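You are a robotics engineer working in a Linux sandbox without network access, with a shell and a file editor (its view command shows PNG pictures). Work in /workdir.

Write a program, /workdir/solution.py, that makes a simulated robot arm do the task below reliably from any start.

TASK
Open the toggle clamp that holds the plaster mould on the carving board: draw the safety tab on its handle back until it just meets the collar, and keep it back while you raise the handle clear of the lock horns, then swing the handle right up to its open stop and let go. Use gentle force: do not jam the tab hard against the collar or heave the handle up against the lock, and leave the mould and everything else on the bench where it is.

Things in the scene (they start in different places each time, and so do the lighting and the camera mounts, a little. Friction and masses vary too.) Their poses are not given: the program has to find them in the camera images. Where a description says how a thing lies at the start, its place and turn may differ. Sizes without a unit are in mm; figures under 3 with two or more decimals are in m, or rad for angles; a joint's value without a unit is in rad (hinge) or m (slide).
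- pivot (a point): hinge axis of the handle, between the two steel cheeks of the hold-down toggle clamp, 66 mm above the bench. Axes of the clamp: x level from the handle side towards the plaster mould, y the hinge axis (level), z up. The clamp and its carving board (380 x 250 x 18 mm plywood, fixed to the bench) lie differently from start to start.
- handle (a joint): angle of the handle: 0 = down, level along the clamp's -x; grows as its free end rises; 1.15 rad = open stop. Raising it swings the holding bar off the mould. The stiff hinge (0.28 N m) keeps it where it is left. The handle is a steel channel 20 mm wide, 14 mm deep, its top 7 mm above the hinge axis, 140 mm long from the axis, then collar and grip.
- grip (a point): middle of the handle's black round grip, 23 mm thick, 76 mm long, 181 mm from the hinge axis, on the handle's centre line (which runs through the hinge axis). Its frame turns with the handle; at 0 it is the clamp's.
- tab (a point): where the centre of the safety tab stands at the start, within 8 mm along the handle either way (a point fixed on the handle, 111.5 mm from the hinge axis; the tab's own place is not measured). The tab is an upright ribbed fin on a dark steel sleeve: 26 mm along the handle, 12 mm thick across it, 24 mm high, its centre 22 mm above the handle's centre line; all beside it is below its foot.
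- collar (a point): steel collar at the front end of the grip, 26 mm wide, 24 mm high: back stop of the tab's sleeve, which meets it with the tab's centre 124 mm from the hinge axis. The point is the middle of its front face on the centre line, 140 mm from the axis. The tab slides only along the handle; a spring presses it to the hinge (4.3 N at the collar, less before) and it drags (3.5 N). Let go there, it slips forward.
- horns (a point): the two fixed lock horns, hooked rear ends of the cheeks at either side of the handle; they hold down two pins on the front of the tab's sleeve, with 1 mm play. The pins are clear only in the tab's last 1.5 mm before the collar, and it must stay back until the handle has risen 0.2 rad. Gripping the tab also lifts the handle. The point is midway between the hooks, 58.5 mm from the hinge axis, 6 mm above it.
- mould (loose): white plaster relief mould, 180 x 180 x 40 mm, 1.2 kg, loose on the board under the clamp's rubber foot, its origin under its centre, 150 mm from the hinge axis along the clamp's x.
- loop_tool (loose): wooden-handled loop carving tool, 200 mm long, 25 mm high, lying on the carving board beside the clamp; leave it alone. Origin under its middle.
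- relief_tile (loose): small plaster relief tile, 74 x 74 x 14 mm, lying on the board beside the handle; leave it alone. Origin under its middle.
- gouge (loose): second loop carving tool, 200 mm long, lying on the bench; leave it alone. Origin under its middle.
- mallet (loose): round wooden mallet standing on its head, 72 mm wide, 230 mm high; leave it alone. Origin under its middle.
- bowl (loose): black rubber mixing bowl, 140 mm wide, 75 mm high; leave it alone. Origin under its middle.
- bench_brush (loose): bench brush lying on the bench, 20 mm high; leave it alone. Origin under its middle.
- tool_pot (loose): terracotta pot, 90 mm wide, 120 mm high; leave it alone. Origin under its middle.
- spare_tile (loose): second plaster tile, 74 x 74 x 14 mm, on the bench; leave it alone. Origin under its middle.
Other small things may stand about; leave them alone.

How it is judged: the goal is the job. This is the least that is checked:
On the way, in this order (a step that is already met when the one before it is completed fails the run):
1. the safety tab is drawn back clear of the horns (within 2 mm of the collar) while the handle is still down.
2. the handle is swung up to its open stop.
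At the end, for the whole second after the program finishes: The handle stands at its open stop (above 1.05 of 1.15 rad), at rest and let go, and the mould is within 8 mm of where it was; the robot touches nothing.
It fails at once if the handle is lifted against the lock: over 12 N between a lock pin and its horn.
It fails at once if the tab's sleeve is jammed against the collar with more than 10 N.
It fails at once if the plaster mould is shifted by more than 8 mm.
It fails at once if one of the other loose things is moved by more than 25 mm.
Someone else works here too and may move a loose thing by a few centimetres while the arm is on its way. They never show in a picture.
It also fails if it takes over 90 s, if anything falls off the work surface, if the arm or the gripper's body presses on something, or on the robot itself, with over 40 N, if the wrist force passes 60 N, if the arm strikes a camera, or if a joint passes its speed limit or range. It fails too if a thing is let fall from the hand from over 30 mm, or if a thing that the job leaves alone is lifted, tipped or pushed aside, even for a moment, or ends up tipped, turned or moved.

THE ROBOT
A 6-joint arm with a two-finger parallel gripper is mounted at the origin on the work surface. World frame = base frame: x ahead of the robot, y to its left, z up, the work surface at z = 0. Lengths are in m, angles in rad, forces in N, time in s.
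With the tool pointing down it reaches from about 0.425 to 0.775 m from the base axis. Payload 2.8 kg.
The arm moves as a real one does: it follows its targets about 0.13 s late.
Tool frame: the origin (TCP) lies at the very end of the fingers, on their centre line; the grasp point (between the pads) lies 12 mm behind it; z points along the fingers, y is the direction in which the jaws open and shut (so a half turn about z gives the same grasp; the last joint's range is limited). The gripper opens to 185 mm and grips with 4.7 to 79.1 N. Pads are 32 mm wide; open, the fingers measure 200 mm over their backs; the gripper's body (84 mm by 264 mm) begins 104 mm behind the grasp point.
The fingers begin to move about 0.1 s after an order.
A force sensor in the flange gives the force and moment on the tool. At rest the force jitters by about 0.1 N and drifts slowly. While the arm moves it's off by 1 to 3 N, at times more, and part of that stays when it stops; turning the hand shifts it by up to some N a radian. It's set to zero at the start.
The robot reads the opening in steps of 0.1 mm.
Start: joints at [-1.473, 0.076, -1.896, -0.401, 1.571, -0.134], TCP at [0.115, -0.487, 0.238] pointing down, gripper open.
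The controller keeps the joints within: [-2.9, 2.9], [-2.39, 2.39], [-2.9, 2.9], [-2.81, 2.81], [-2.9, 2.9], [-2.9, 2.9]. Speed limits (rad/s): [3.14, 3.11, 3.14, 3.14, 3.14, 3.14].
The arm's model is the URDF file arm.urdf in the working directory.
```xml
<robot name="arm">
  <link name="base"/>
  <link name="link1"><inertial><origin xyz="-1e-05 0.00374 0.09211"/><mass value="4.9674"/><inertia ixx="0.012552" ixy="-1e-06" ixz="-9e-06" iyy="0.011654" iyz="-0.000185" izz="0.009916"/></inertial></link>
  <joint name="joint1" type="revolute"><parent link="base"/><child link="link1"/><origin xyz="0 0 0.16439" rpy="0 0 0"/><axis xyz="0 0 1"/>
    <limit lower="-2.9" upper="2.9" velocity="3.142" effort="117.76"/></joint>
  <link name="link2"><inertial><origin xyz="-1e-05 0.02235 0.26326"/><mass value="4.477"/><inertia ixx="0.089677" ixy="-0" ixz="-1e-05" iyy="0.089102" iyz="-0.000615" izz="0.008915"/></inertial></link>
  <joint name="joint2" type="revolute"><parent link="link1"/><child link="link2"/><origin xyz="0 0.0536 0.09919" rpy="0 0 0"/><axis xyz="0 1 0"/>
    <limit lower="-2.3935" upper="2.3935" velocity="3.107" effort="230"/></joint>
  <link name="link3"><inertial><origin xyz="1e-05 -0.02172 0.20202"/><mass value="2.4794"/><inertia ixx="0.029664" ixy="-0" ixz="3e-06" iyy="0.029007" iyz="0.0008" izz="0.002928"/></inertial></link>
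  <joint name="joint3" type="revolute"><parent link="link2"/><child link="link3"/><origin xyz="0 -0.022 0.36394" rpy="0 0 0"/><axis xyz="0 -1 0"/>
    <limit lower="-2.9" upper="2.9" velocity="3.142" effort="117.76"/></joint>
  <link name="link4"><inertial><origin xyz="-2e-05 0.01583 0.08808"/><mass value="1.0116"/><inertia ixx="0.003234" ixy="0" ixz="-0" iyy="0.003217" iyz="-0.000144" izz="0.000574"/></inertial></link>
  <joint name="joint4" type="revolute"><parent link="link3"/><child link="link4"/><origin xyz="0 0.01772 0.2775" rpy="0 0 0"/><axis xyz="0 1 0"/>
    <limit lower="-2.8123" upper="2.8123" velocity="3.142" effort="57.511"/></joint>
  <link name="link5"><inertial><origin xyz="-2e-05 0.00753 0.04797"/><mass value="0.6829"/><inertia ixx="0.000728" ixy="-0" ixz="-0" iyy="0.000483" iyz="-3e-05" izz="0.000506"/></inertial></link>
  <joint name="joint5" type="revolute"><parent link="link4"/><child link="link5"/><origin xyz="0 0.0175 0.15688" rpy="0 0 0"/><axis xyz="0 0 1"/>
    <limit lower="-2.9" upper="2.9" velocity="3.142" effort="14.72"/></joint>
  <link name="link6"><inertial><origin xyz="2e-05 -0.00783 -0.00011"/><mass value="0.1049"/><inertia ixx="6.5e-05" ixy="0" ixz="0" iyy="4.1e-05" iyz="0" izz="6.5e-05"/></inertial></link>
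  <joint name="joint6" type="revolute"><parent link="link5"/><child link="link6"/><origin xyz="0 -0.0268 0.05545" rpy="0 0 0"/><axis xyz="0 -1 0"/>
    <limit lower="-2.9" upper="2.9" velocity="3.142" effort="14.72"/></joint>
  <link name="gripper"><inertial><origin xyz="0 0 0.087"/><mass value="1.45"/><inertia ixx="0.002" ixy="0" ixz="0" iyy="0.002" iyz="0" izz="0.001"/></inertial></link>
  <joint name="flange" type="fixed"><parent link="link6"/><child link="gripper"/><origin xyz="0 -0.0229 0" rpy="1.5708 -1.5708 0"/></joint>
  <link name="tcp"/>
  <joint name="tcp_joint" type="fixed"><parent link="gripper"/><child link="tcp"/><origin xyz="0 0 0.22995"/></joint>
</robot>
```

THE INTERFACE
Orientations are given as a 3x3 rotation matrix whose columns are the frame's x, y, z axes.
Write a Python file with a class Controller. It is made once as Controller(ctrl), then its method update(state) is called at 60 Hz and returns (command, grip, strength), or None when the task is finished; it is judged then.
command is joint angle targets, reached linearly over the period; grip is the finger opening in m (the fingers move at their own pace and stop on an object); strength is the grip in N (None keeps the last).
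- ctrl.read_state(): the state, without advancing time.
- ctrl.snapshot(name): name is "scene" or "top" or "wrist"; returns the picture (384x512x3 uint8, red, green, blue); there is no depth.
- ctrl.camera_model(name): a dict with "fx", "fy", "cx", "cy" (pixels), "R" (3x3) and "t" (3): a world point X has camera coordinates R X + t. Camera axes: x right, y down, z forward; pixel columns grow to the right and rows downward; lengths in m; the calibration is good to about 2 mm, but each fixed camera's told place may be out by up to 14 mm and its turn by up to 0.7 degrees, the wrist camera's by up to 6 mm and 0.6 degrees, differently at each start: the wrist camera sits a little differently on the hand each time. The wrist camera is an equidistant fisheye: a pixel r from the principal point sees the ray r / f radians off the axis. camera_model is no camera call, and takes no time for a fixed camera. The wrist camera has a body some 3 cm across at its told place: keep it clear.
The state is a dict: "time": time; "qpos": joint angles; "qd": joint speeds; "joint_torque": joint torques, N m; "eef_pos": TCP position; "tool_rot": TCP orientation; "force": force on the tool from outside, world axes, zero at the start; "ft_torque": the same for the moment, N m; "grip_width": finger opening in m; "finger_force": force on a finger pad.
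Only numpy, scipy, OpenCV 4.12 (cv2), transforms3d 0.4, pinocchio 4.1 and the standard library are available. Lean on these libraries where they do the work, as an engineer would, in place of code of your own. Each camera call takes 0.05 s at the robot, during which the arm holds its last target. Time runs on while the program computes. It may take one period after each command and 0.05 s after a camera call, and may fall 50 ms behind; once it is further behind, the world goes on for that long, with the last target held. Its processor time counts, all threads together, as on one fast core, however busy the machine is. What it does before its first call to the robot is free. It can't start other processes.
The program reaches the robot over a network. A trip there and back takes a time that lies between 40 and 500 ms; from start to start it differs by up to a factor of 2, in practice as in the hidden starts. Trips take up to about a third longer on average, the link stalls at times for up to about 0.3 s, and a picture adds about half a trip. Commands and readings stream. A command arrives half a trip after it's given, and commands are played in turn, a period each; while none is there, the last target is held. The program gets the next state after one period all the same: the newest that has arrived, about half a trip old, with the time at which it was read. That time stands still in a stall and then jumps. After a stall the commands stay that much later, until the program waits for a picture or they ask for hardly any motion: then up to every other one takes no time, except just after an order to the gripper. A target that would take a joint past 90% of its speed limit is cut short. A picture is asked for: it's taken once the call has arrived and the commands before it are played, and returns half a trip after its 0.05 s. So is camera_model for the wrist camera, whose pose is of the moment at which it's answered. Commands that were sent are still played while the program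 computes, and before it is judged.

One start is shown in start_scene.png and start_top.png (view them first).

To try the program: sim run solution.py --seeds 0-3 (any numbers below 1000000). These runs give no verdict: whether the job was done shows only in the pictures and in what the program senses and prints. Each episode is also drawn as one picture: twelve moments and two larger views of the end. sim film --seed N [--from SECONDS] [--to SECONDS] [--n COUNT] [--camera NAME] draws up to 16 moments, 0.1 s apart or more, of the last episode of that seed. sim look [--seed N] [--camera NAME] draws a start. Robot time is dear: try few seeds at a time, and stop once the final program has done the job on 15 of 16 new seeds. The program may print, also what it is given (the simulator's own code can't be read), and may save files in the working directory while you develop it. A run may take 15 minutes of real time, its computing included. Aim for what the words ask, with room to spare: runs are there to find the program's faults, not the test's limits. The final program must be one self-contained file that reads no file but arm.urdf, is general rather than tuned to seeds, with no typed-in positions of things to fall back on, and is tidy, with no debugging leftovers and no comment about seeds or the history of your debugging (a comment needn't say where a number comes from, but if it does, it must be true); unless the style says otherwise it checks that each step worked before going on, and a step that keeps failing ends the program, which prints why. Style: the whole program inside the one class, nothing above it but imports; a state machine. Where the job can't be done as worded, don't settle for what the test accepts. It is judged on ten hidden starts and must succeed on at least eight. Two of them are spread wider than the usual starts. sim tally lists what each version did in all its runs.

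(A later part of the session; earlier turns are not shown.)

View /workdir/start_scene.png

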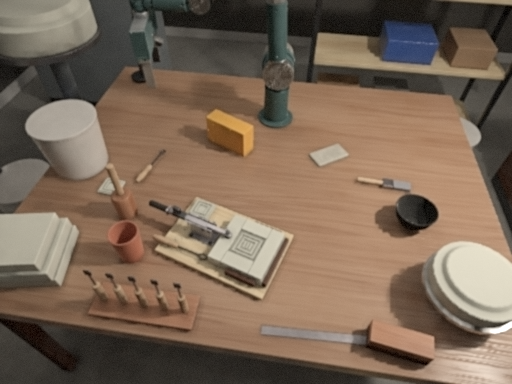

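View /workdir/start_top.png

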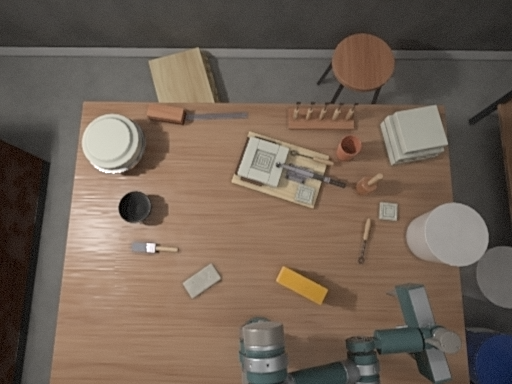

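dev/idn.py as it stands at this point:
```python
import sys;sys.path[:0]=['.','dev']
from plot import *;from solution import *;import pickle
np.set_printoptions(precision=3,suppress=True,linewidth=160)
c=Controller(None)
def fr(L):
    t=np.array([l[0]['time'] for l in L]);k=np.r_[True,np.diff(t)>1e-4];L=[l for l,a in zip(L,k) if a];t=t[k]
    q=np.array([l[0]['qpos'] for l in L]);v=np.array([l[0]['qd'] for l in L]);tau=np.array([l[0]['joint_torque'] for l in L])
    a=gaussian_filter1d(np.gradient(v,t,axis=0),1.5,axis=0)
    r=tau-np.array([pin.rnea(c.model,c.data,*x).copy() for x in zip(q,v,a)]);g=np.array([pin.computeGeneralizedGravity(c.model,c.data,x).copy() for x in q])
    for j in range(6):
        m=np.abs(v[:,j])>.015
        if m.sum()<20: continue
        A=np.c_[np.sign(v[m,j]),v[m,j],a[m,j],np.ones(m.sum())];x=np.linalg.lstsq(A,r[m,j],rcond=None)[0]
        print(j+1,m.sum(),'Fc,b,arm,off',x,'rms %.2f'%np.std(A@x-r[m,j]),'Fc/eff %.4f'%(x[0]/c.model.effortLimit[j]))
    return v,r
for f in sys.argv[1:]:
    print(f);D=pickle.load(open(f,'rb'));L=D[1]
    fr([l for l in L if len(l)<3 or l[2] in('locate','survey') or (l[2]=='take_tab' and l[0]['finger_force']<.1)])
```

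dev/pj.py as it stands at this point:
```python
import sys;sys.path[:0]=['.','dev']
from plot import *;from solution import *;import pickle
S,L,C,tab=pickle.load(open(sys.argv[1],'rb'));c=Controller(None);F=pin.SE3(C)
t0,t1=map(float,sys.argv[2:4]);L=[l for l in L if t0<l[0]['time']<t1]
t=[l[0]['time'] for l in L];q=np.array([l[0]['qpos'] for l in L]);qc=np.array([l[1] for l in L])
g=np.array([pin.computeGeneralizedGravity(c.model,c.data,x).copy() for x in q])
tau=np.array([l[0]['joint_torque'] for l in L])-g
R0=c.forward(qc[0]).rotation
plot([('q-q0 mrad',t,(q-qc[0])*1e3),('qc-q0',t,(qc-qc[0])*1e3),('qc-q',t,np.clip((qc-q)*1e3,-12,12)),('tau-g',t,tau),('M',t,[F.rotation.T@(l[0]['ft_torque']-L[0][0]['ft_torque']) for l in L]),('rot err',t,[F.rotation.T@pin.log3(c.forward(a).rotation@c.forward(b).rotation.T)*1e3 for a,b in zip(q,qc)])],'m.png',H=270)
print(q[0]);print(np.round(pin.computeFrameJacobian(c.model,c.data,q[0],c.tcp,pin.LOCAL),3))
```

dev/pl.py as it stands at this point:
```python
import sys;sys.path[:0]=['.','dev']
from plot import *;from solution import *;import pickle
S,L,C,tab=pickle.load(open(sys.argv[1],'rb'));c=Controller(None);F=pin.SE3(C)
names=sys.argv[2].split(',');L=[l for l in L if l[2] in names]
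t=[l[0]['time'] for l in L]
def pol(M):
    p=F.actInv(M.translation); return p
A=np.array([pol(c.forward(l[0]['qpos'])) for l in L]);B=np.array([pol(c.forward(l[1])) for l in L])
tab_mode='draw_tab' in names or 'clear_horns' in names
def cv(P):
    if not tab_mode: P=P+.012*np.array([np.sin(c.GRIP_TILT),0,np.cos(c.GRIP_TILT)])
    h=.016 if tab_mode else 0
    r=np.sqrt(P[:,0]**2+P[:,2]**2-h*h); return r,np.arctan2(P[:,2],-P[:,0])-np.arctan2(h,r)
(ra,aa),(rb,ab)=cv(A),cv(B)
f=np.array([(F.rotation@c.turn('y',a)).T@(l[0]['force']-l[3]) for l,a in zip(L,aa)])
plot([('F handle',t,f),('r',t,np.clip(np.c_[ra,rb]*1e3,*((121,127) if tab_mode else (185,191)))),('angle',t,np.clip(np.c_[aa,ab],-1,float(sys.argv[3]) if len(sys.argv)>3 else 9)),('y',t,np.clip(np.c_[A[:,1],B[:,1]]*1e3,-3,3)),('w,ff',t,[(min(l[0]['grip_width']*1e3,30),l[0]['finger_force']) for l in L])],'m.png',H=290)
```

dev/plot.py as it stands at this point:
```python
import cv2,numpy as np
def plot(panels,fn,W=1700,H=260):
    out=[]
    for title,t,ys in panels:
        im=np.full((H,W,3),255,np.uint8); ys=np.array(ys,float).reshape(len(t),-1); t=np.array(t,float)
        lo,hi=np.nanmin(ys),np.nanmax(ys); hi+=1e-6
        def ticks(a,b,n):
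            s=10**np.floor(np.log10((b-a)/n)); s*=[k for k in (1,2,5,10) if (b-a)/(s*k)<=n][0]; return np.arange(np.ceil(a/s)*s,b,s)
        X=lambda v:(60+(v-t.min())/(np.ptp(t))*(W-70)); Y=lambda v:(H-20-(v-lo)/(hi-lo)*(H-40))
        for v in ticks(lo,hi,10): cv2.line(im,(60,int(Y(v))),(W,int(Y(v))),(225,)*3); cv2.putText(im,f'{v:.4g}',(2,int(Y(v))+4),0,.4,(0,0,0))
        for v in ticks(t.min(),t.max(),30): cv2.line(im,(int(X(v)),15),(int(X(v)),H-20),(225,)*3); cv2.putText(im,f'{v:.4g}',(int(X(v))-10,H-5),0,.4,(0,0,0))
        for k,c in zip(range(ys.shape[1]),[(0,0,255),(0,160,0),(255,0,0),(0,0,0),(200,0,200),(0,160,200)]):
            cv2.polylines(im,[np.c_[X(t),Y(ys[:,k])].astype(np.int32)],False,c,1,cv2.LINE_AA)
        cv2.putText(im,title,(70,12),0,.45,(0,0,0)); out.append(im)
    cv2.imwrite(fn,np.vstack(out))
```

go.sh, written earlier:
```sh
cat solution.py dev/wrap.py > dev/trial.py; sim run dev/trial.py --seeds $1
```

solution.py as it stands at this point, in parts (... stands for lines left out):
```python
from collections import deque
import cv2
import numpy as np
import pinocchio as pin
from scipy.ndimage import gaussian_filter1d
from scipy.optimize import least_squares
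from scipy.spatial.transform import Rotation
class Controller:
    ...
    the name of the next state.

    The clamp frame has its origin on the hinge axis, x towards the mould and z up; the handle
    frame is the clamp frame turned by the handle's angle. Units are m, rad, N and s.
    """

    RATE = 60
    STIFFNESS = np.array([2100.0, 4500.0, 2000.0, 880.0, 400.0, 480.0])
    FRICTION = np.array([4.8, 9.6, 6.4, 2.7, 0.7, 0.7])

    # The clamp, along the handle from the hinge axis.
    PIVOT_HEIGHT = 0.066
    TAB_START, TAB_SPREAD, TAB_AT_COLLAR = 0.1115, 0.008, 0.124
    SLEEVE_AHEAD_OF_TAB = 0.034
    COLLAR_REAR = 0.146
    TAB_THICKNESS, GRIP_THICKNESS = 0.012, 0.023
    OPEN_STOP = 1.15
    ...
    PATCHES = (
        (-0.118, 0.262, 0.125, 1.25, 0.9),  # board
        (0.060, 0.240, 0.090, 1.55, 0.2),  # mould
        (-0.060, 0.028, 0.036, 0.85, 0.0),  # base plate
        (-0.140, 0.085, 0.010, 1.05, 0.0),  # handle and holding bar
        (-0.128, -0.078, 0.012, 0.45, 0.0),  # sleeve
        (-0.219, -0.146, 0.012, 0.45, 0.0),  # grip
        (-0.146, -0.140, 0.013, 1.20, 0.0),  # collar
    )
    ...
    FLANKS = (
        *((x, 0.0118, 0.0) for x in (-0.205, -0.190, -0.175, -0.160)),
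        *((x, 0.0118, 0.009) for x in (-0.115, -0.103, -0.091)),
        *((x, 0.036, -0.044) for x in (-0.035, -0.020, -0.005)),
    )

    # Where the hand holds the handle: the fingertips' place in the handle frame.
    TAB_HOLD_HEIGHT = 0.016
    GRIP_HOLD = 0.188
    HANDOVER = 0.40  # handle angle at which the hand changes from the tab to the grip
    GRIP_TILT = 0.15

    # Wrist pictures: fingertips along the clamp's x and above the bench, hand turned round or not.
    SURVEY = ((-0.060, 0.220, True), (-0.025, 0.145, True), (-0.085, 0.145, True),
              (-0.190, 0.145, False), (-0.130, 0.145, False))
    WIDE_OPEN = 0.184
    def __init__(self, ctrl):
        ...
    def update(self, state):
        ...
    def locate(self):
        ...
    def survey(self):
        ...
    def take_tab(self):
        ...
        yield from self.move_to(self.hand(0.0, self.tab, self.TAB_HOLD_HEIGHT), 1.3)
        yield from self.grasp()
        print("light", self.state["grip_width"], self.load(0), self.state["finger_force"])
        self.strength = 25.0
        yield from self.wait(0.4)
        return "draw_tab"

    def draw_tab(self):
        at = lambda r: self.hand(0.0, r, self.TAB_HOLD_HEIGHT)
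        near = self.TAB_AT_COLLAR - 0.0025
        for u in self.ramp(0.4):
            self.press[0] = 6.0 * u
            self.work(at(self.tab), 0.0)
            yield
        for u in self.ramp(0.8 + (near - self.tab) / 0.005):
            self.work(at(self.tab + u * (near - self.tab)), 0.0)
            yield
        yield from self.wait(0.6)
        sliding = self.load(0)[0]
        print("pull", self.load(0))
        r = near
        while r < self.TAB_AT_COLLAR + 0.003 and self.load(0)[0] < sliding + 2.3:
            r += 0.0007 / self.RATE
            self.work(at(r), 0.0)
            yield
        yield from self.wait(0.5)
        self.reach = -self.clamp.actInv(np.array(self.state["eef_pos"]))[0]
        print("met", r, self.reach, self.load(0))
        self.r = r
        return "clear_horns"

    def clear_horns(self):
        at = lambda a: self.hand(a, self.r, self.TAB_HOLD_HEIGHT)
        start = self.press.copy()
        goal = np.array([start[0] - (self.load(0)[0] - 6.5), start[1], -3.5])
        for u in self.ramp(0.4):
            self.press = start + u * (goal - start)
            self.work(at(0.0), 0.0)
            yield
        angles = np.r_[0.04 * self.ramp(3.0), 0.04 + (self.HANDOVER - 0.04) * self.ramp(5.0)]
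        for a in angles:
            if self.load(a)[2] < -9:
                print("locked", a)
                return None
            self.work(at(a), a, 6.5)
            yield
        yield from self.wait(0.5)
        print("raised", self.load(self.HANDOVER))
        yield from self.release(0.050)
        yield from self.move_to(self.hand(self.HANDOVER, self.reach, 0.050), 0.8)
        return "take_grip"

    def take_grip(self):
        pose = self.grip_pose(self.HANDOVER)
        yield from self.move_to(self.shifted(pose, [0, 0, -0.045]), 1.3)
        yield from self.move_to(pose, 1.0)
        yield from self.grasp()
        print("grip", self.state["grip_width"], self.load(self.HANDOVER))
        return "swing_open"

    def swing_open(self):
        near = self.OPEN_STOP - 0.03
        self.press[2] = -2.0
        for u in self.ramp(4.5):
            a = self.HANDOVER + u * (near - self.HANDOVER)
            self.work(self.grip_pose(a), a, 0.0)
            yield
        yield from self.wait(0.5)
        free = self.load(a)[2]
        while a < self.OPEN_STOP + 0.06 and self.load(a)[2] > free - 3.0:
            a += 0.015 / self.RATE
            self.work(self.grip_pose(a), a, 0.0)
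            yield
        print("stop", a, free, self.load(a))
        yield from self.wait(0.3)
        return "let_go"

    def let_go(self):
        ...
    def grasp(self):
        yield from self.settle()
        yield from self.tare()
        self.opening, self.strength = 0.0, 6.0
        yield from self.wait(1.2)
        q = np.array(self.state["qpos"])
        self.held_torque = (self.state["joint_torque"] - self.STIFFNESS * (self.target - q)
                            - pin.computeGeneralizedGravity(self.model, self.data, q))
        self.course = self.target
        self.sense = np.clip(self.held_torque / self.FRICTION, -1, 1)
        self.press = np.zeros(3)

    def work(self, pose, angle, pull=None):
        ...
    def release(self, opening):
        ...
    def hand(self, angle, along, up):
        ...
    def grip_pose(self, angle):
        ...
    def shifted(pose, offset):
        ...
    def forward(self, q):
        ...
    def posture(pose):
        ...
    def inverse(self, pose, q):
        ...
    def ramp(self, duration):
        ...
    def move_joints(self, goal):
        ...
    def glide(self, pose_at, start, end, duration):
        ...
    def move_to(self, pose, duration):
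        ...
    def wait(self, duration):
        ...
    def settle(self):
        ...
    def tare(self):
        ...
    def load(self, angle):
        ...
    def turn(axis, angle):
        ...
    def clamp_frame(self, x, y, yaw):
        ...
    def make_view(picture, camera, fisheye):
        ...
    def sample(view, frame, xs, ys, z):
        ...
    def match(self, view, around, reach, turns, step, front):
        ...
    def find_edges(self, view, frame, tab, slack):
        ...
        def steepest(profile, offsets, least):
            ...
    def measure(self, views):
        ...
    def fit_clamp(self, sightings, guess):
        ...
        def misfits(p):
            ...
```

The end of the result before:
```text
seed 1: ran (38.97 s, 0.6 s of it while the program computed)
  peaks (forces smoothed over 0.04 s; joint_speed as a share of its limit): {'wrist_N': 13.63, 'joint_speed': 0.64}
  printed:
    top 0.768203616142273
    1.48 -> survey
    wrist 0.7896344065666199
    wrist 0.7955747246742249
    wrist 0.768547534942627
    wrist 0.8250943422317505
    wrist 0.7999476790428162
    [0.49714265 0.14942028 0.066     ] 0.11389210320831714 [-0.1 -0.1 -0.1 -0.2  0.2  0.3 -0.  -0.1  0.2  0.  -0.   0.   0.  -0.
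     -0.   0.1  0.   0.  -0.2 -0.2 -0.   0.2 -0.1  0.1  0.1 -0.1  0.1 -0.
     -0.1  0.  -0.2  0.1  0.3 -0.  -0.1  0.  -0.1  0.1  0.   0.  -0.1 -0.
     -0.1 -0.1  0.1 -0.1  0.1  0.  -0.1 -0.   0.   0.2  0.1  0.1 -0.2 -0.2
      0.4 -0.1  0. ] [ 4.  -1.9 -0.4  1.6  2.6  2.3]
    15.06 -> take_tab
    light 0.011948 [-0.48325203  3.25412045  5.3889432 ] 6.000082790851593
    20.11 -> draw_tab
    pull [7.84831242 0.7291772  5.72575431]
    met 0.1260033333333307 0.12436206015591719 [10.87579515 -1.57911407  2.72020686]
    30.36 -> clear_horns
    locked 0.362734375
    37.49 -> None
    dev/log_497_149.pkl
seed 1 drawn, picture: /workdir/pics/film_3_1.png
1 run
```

```bash
cd /workdir; python3 dev/idn.py dev/log_497_149.pkl; python3 dev/pj.py dev/log_497_149.pkl 18 40; mv m.png m2.png; python3 dev/pl.py dev/log_497_149.pkl take_tab,draw_tab,clear_horns
```

View /workdir/m.png

View /workdir/m2.png

View /workdir/pics/film_3_1.png

```text
dev/log_497_149.pkl
1 434 Fc,b,arm,off [4.836 3.473 2.31  0.014] rms 0.08 Fc/eff 0.0411
2 516 Fc,b,arm,off [ 9.569  9.001  6.541 -0.031] rms 0.17 Fc/eff 0.0416
3 564 Fc,b,arm,off [6.414 5.403 2.262 0.023] rms 0.11 Fc/eff 0.0545
4 446 Fc,b,arm,off [2.695 1.056 0.212 0.002] rms 0.07 Fc/eff 0.0469
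6 482 Fc,b,arm,off [ 0.701  0.296  0.085 -0.004] rms 0.06 Fc/eff 0.0476
[-0.05881997  0.33835928 -2.30954698 -1.07632872  1.57082629 -1.36848535]
[[ 0.442 -0.036  0.105 -0.056  0.274  0.   ]
 [-0.159 -0.177  0.513 -0.274 -0.056 -0.   ]
 [ 0.     0.465 -0.344  0.212  0.     0.   ]
 [-0.     0.98  -0.98   0.98   0.201  0.   ]
 [-0.001 -0.201  0.201 -0.201  0.98   0.   ]
 [-1.     0.    -0.     0.    -0.     1.   ]]
```

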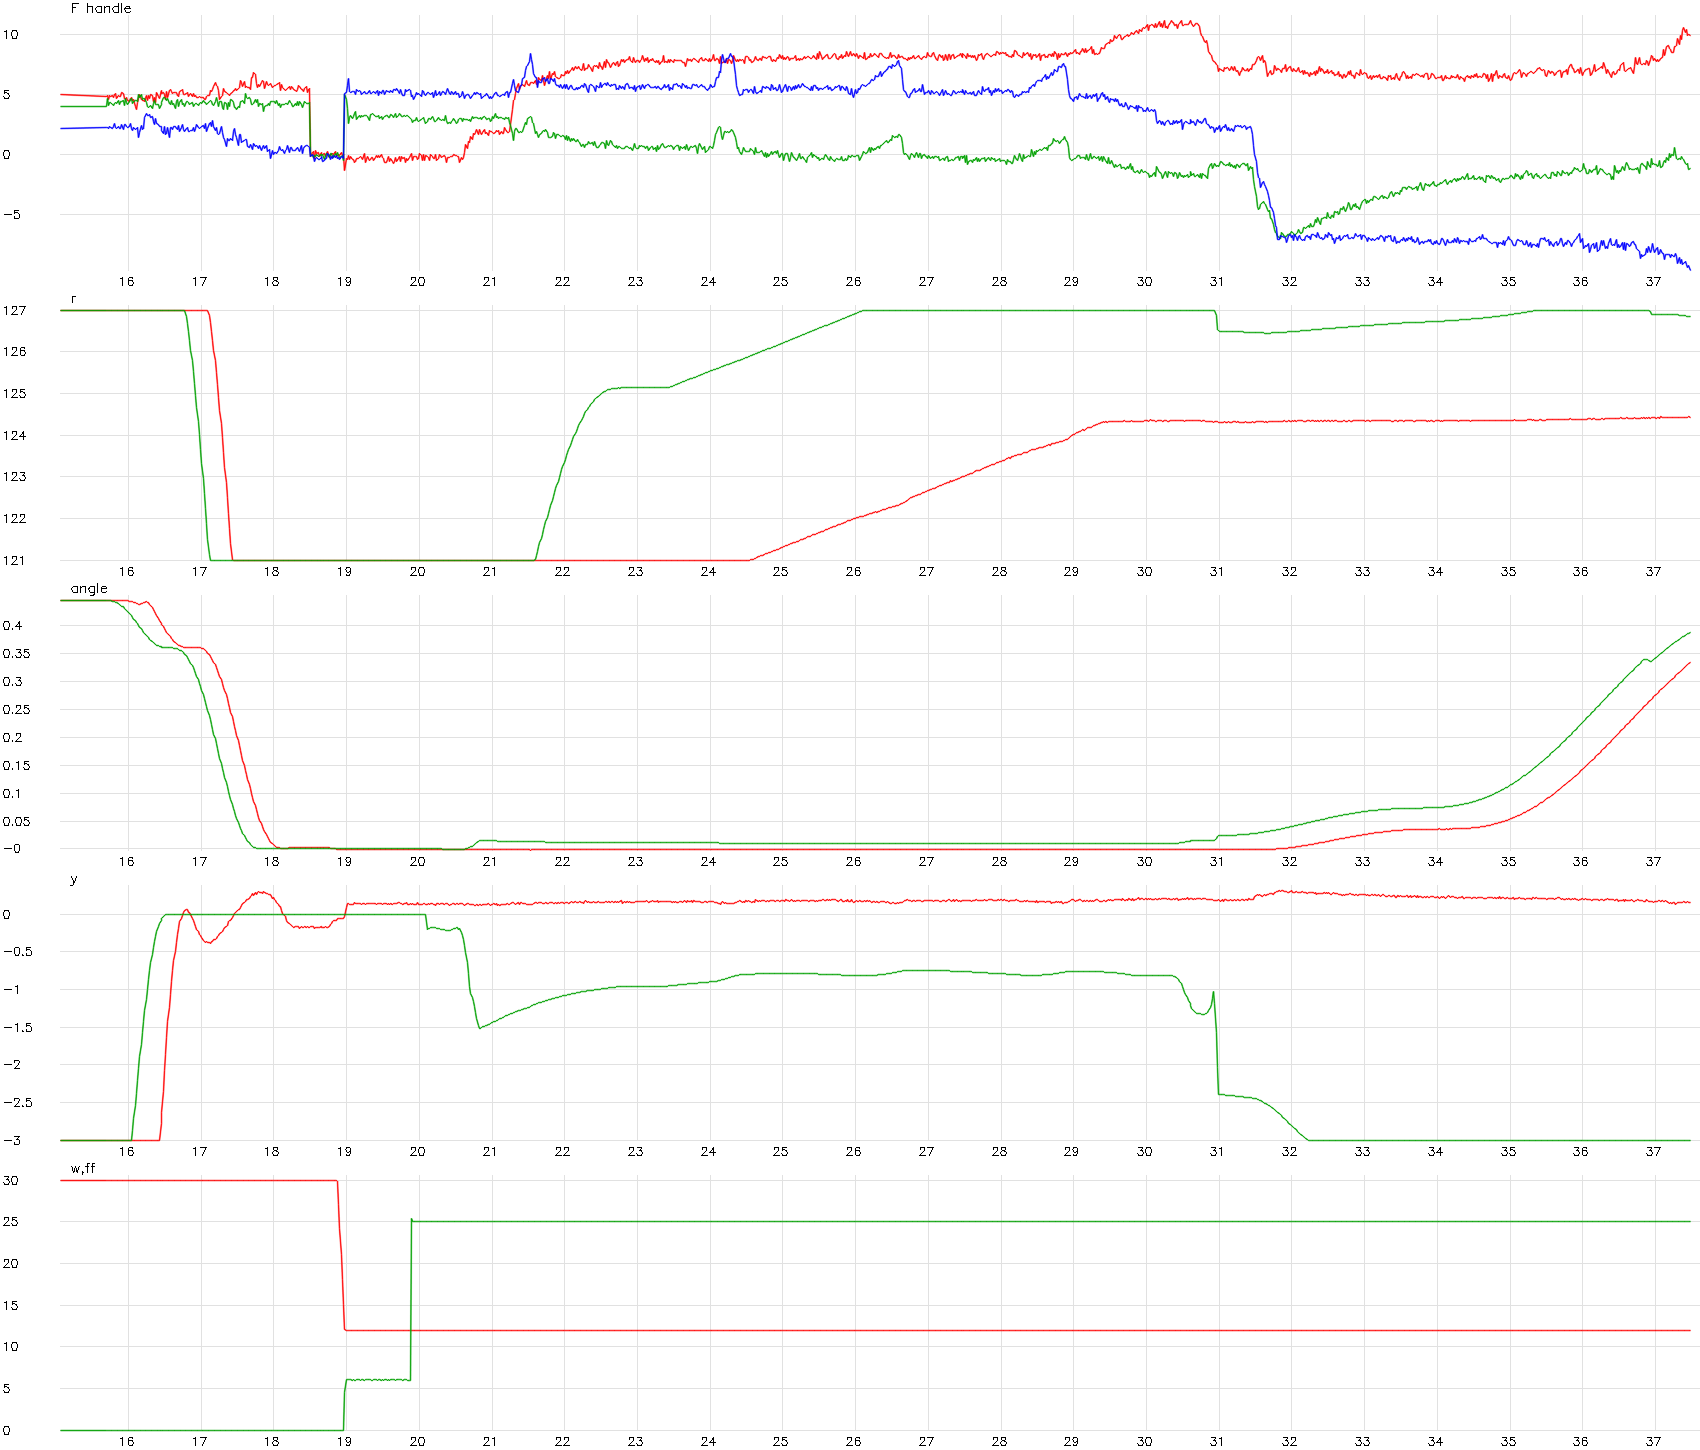

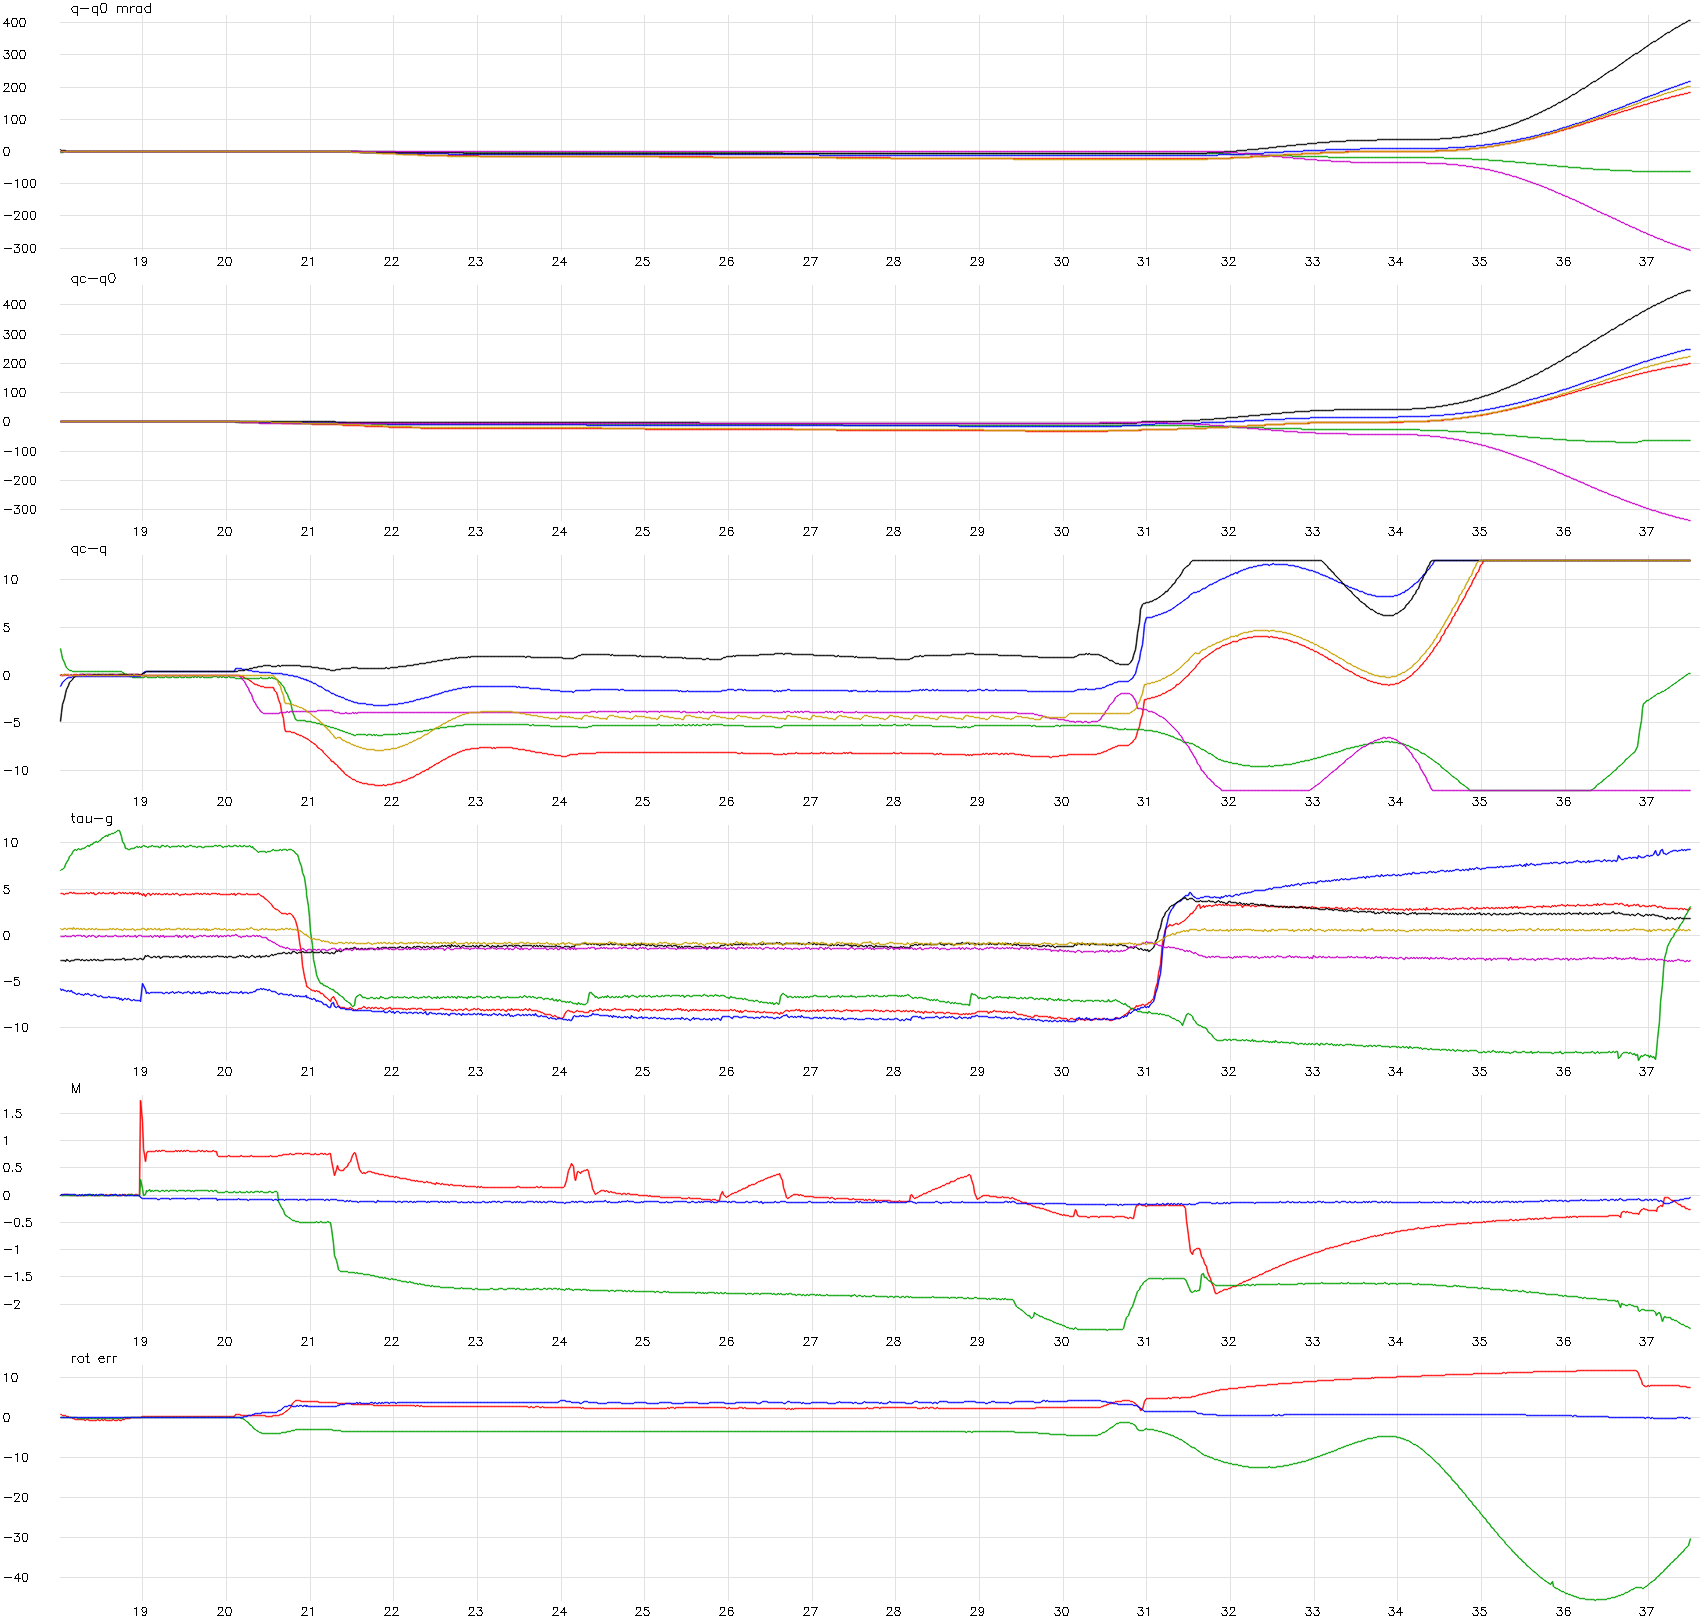

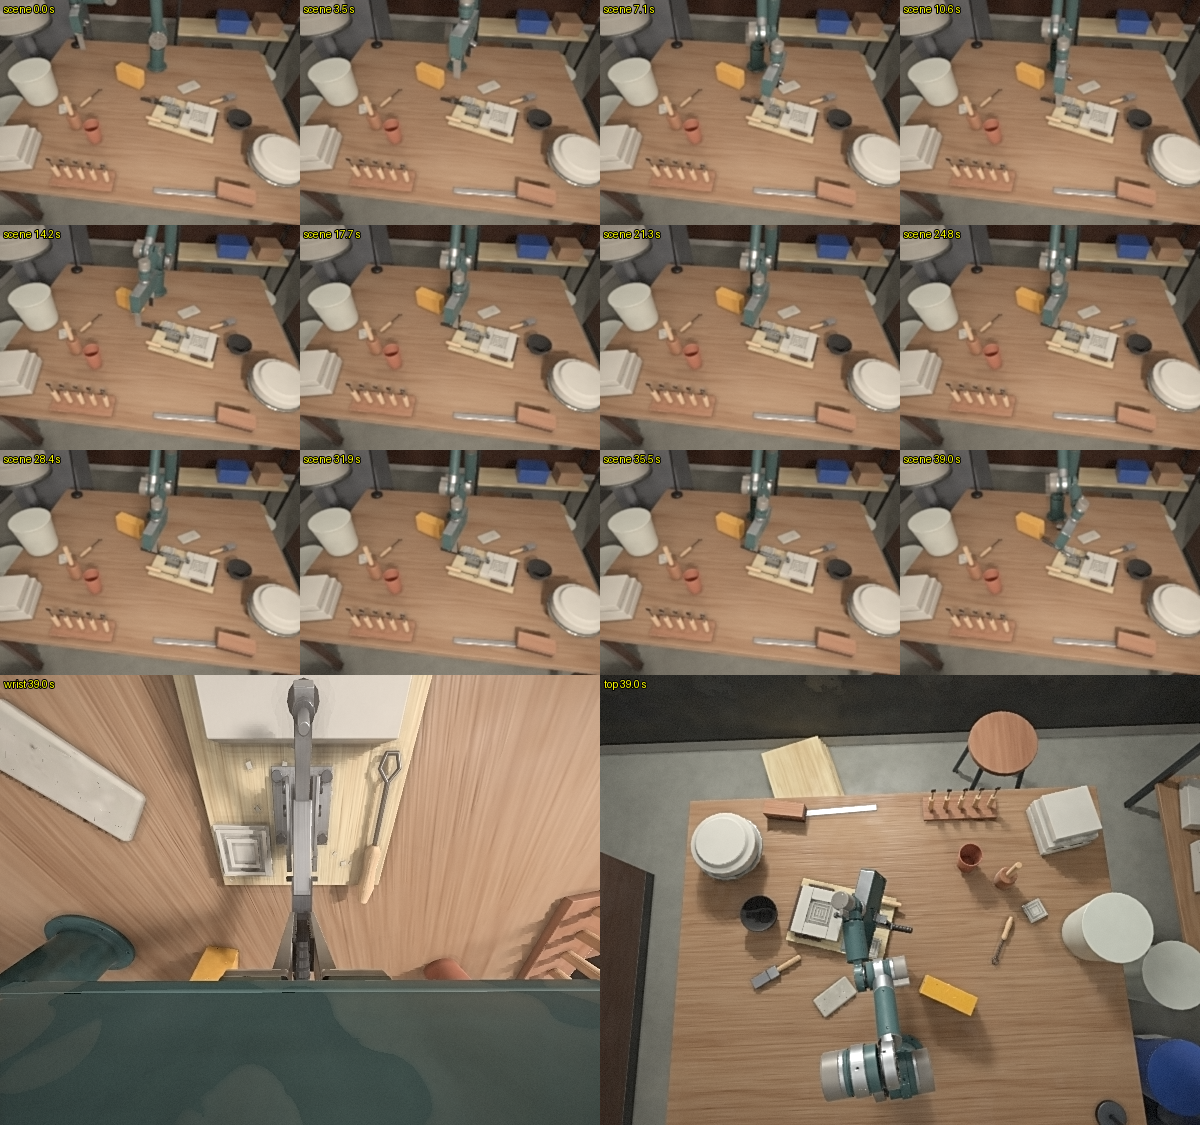

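```bash
cd /workdir; cat > dev/kp.py <<'E'
import sys;sys.path[:0]=['.','dev']
from plot import *;from solution import *;import pickle
from scipy.signal import lfilter
np.set_printoptions(precision=3,suppress=True,linewidth=160)
S,L,C,tab=pickle.load(open(sys.argv[1],'rb'));c=Controller(None);t0,t1=map(float,sys.argv[2:4])
t=np.array([l[0]['time'] for l in L]);q=np.array([l[0]['qpos'] for l in L]);v=np.array([l[0]['qd'] for l in L]);qc=np.array([l[1] for l in L]);tau=np.array([l[0]['joint_torque'] for l in L])-np.array([pin.computeGeneralizedGravity(c.model,c.data,x).copy() for x in q])
m=(t>t0)&(t<t1);k=np.arange(len(t));tc=k/60+np.median((t-k/60)[m]);print(np.ptp((t-k/60)[m]))
def res(p,show=False):
    a=np.exp(-1/60/p[1]);f=lfilter([1-a],[1,-a],qc-qc[0],axis=0);f=lfilter([1-a],[1,-a],f,axis=0)+qc[0];o=[]
    for j in range(6):
        r=np.interp(t[m]-p[0],tc,f[:,j]);rd=np.interp(t[m]-p[0],tc,np.gradient(f[:,j])*60)
        A=np.c_[r-q[m,j],rd-v[m,j],v[m,j],np.ones(m.sum())];x=np.linalg.lstsq(A,tau[m,j],rcond=None)[0];e=A@x-tau[m,j];o.append(e)
        if show:print(j+1,x,e.std())
    return np.concatenate(o)
p=least_squares(res,[.25,.04]).x;print(p);res(p,1)
E
python3 dev/kp.py dev/log_497_149.pkl 19.5 35;python3 dev/kp.py dev/log_619_91.pkl 21.6 26.5
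```

```text
0.008400000000005292
[0.231 0.047]
1 [1657.735  139.648   -6.943    4.592] 0.10995873933837734
2 [3257.437  180.167  -54.257   10.136] 0.19871958174450946
3 [1651.566   75.545   -7.235   -6.643] 0.10825881437584726
4 [821.92   18.47   -1.959  -2.709] 0.07947012275454372
5 [361.685  10.898   1.996  -0.023] 0.07493095484601696
6 [395.738   2.446  -1.974   0.68 ] 0.05485350232161558
0.00840000000000174
[0.199 0.074]
1 [2174.162    5.496 -167.694    4.858] 0.1613210583566009
2 [4613.658  -11.72  -353.715   11.135] 0.3812587327906136
3 [1943.93   -89.071 -171.386   -6.366] 0.11915114045790025
4 [891.581 -69.654 -92.902  -2.434] 0.06625170591573419
5 [    -192.212 -1110296.603 -1110291.667       -0.159] 0.056636397794530245
6 [530.698 -34.933 -48.13    0.68 ] 0.0569305103093038
```

```bash
cd /workdir; cat > dev/pi.py <<'E'
import sys;sys.path[:0]=['.','dev']
from plot import *;from solution import *;import pickle
from scipy.signal import lfilter
P=[]
for fn,t0,t1,d in eval(sys.argv[1]):
  S,L,C,tab=pickle.load(open(fn,'rb'));c=Controller(None)
  t=np.array([l[0]['time'] for l in L]);q=np.array([l[0]['qpos'] for l in L]);v=np.array([l[0]['qd'] for l in L]);qc=np.array([l[1] for l in L]);tau=np.array([l[0]['joint_torque'] for l in L])-np.array([pin.computeGeneralizedGravity(c.model,c.data,x).copy() for x in q])
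  m=(t>t0)&(t<t1);k=np.arange(len(t));tc=k/60+np.median((t-k/60)[m])
  a=np.exp(-1/60/.047);f=lfilter([1-a],[1,-a],qc-qc[0],axis=0);f=lfilter([1-a],[1,-a],f,axis=0)+qc[0]
  r=np.array([np.interp(t[m]-d,tc,f[:,j]) for j in range(6)]).T;rd=np.array([np.interp(t[m]-d,tc,np.gradient(f[:,j])*60) for j in range(6)]).T
  I=tau[m]-np.array([1650,3230,1650,810,365,385])*(r-q[m])-np.array([140,180,75,18,10,3])*(rd-v[m])
  P+=[('I',t[m],np.clip(I,-14,14)),('e',t[m],np.clip((r-q[m])*1e3,-8,8)),('F',t[m],np.array([l[0]['force']-l[3] for l in L])[m])]
plot(P,'m.png')
E
python3 dev/pi.py "[('dev/log_619_91.pkl',20,37.5,.28),('dev/log_497_149.pkl',18,37.5,.231)]"
```

View /workdir/m.png

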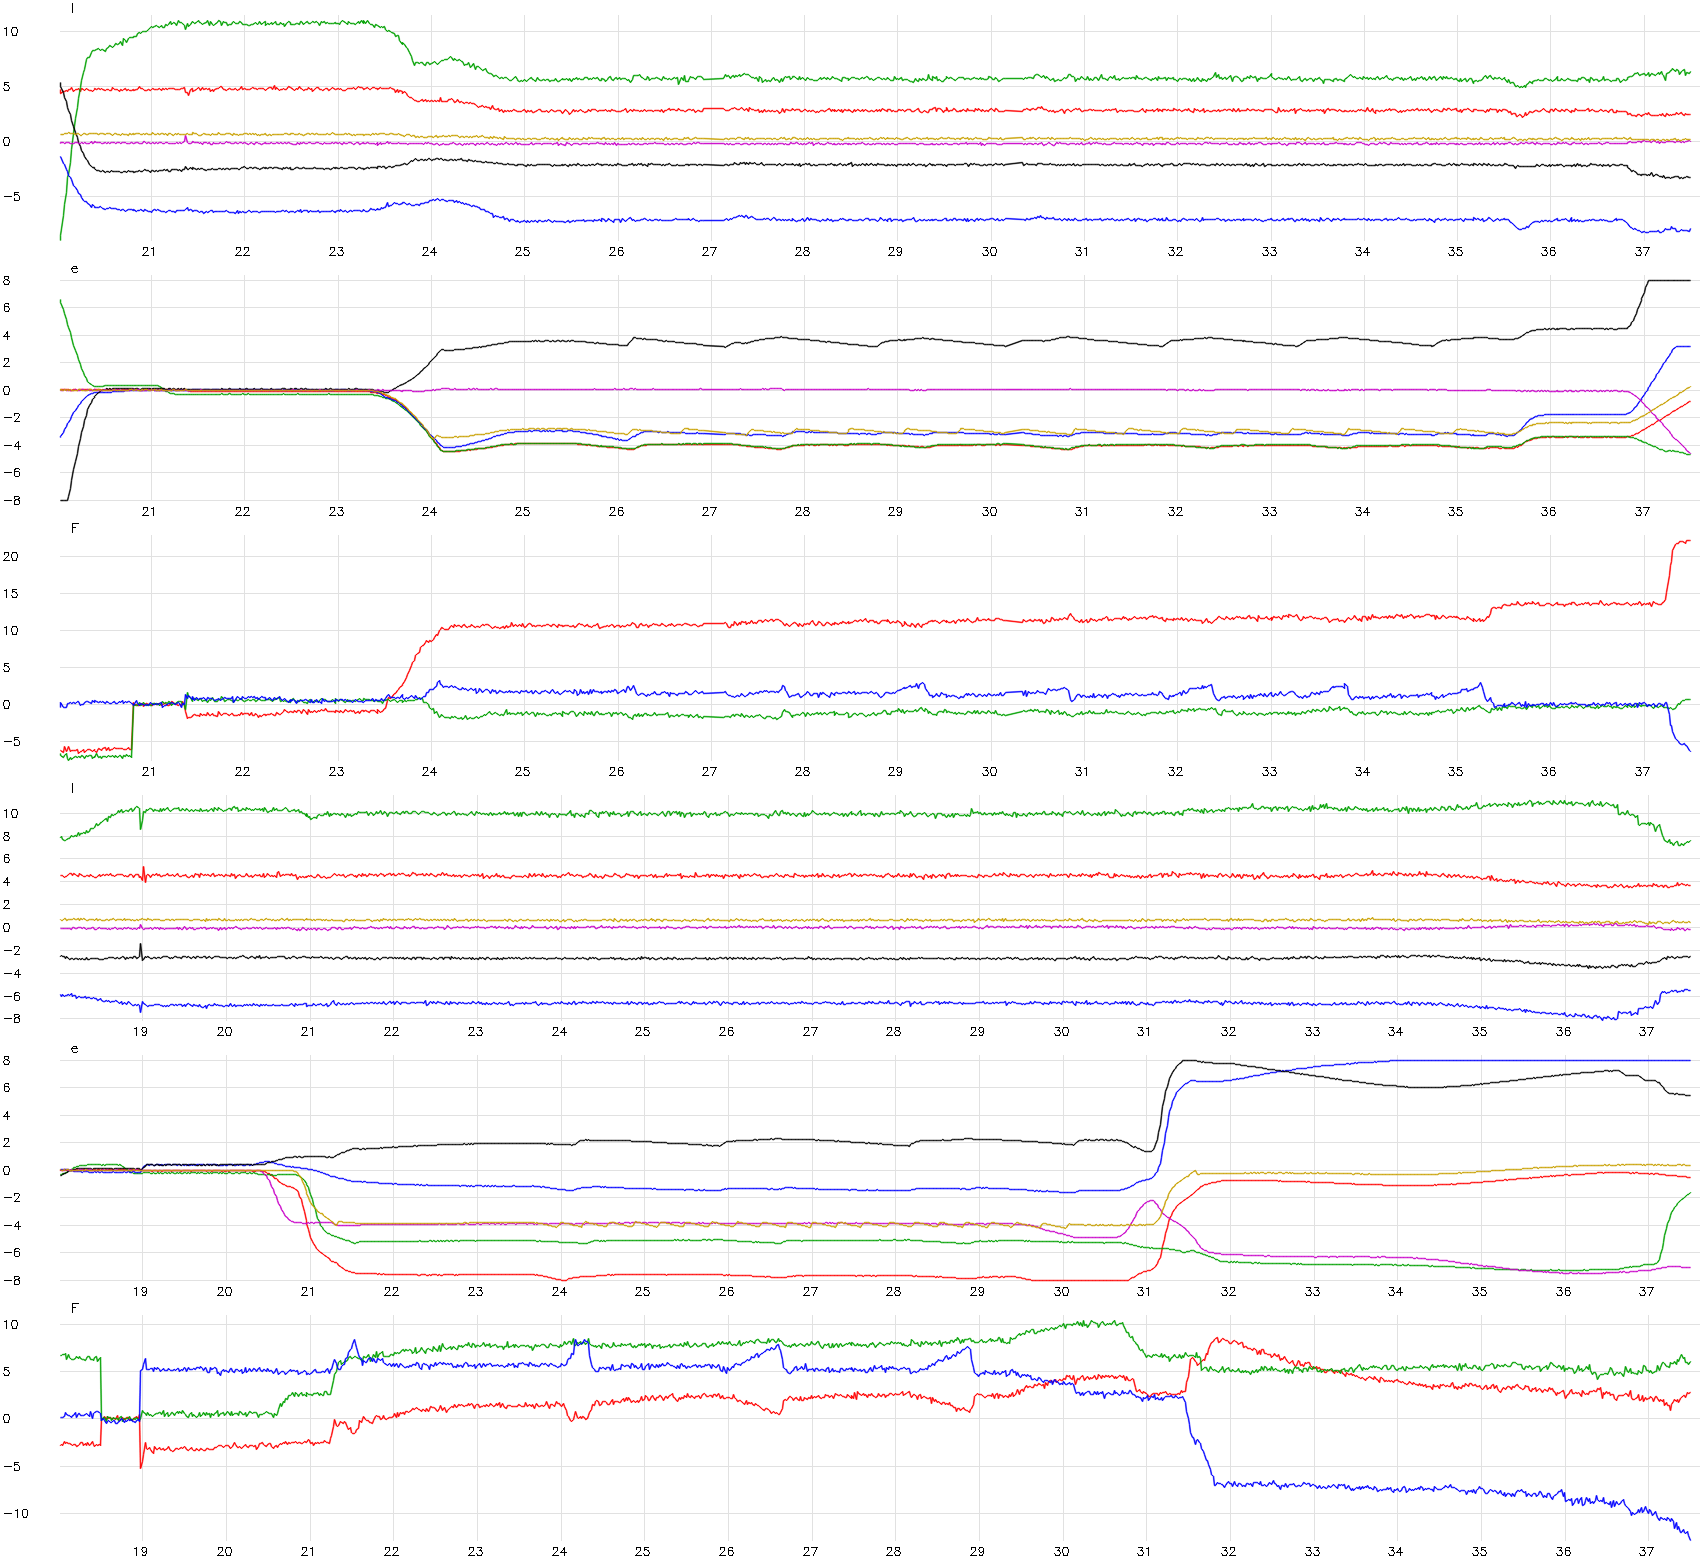

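```bash
cd /workdir; python3 - <<'E'
s=open('solution.py').read()
a=s.index('    def draw_tab'); b=s.index('    def take_grip')
s=s[:a]+'''    def draw_tab(self):
        at = lambda r: self.hand(0.0, r, self.TAB_HOLD_HEIGHT)
        r = self.tab
        yield from self.lean(at(r), 0.0, [5.0, 0.0, 0.0])
        for short, pull in ((0.006, 6.5), (0.0025, 7.5)):
            start, end = r, self.TAB_AT_COLLAR - short
            if end - start < 0.001:
                continue
            yield from self.pause()
            self.press[0] = pull
            for u in self.ramp(0.8 + (end - start) / 0.006):
                r = start + u * (end - start)
                self.work(at(r), 0.0)
                yield
        yield from self.pause()
        sliding = self.load(0)[0]
        print("pull", self.load(0), self.held(0.016))
        while r < self.TAB_AT_COLLAR + 0.003 and self.load(0)[0] < sliding + 2.3:
            r += 0.0007 / self.RATE
            self.work(at(r), 0.0)
            yield
        yield from self.pause()
        self.reach = self.held(0.016)[1]
        print("met", r, self.reach, self.load(0))
        self.course = self.inverse(at(self.reach), self.course)
        self.press[0] += 0
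        return "clear_horns"

    def clear_horns(self):
        at = lambda a: self.hand(a, self.reach, self.TAB_HOLD_HEIGHT)
        yield from self.lean(at(0.0), 0.0, [7.5, self.press[1], -5.5])
        angles = np.r_[0.04 * self.ramp(2.5), 0.04 + (self.HANDOVER - 0.04) * self.ramp(5.5)]
        for a in angles:
            if self.load(a)[2] < -12:
                print("locked", a)
                return None
            self.work(at(a), a, 6.5)
            yield
        yield from self.pause()
        print("raised", self.load(self.HANDOVER), self.held(0.016))
        yield from self.release(0.050)
        yield from self.move_to(self.hand(self.HANDOVER, self.reach, 0.050), 0.8)
        return "take_grip"

    def held(self, up):
        x, _, z = self.clamp.actInv(np.array(self.state["eef_pos"]))
        along = np.sqrt(x * x + z * z - up * up)
        return np.arctan2(z, -x) - np.arctan2(up, along), along

    def lean(self, pose, angle, press):
        start = self.target
        self.press = np.array(press)
        self.work(pose, angle)
        goal = self.target
        for u in self.ramp(0.4):
            self.target = start + u * (goal - start)
            yield

    def pause(self):
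        yield from self.wait(0.7)
        q = np.array(self.state["qpos"])
        self.held_torque = (self.state["joint_torque"] - self.STIFFNESS * (self.target - q)
                            - pin.computeGeneralizedGravity(self.model, self.data, q))
        print("  I", np.round(self.held_torque, 1))

'''+s[b:]
s=s.replace('''        yield from self.wait(1.2)
        q = np.array(self.state["qpos"])
        self.held_torque = (self.state["joint_torque"] - self.STIFFNESS * (self.target - q)
                            - pin.computeGeneralizedGravity(self.model, self.data, q))
''','''        yield from self.wait(0.5)
        yield from self.pause()
''')
s=s.replace('''        yield from self.wait(0.5)
        free =''','''        yield from self.pause()
        free =''').replace('self.press[2] = -2.0','self.press[2] = -3.5')
s=s.replace('[2100.0, 4500.0, 2000.0, 880.0, 400.0, 480.0]','[1650.0, 3230.0, 1650.0, 810.0, 365.0, 385.0]').replace('HANDOVER = 0.40','HANDOVER = 0.33')
open('solution.py','w').write(s)
E
sh dev/go.sh 2
```

```text
seed 2: ran (60.52 s, 0.69 s of it while the program computed)
  peaks (forces smoothed over 0.04 s; joint_speed as a share of its limit): {'wrist_N': 11.85, 'joint_speed': 0.64}
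  printed:
    top 0.7661290168762207
    1.48 -> survey
    wrist 0.8274239301681519
    wrist 0.8373928070068359
    wrist 0.8022271990776062
    wrist 0.8416041731834412
    wrist 0.8183575868606567
    [ 0.56194959 -0.09335691  0.066     ] 0.11764333804944203 [-0.2 -0.  -0.  -0.  -0.4 -0.2 -0.1  0.1 -0.1  0.1 -0.   0.   0.1  0.1
      0.   0.   0.1  0.1  0.   0.2  0.1  0.   0.1 -0.2  0.1 -0.1 -0.1 -0.2
     -0.1 -0.1  0.2  0.2 -0.   0.1  0.1 -0.   0.1  0.1 -0.   0.1  0.1  0.1
      0.2 -0.1 -0.1  0.  -0.1  0.  -0.1  0.1  0.1  0.1 -0.1 -0.1 -0.  -0.1
     -0.1 -0.1 -0.1  0.2] [-1.  -3.1 -2.5  1.4 -0.7 -7.6]
    15.12 -> take_tab
      I [ 4.5 10.6 -6.7 -2.3 -0.2  0.7]
    light 0.011948 [1.42328041 0.47554036 2.0834092 ] 6.000179797410965
    20.21 -> draw_tab
      I [ 3.   9.  -7.4 -1.5 -1.3  0.7]
      I [ 2.8  8.6 -7.4 -1.6 -1.1  0.6]
    pull [ 7.36445727 -0.58383317 -0.99145868] (np.float64(-0.0006193479841303806), np.float64(0.12163878434518607))
      I [ 2.9  8.8 -7.4 -1.6 -1.2  0.6]
    met 0.12469666666666479 0.12432496571453072 [11.24557401 -1.66002002 -4.1000819 ]
    28.73 -> clear_horns
      I [ 3.   5.6  5.   0.4 -2.1  0.6]
    raised [ 4.70484738  4.98937859 -9.27502199] (np.float64(0.33817501570123165), np.float64(0.12433141296859232))
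    39.92 -> take_grip
      I [-5.1 10.1 -7.  -2.3 -1.  -0.8]
    grip 0.000464 [-0.11029054 -0.02540178 -0.39074747]
    44.11 -> swing_open
      I [4.9 9.5 6.4 2.7 0.9 0.6]
    stop 1.21000000000003 -0.9938746431228461 [ 0.32694505  0.287441   -1.0345134 ]
    55.61 -> let_go
    58.54 -> None
    dev/log_562_-93.pkl
seed 2 drawn, picture: /workdir/pics/film_4_2.png
1 run
```

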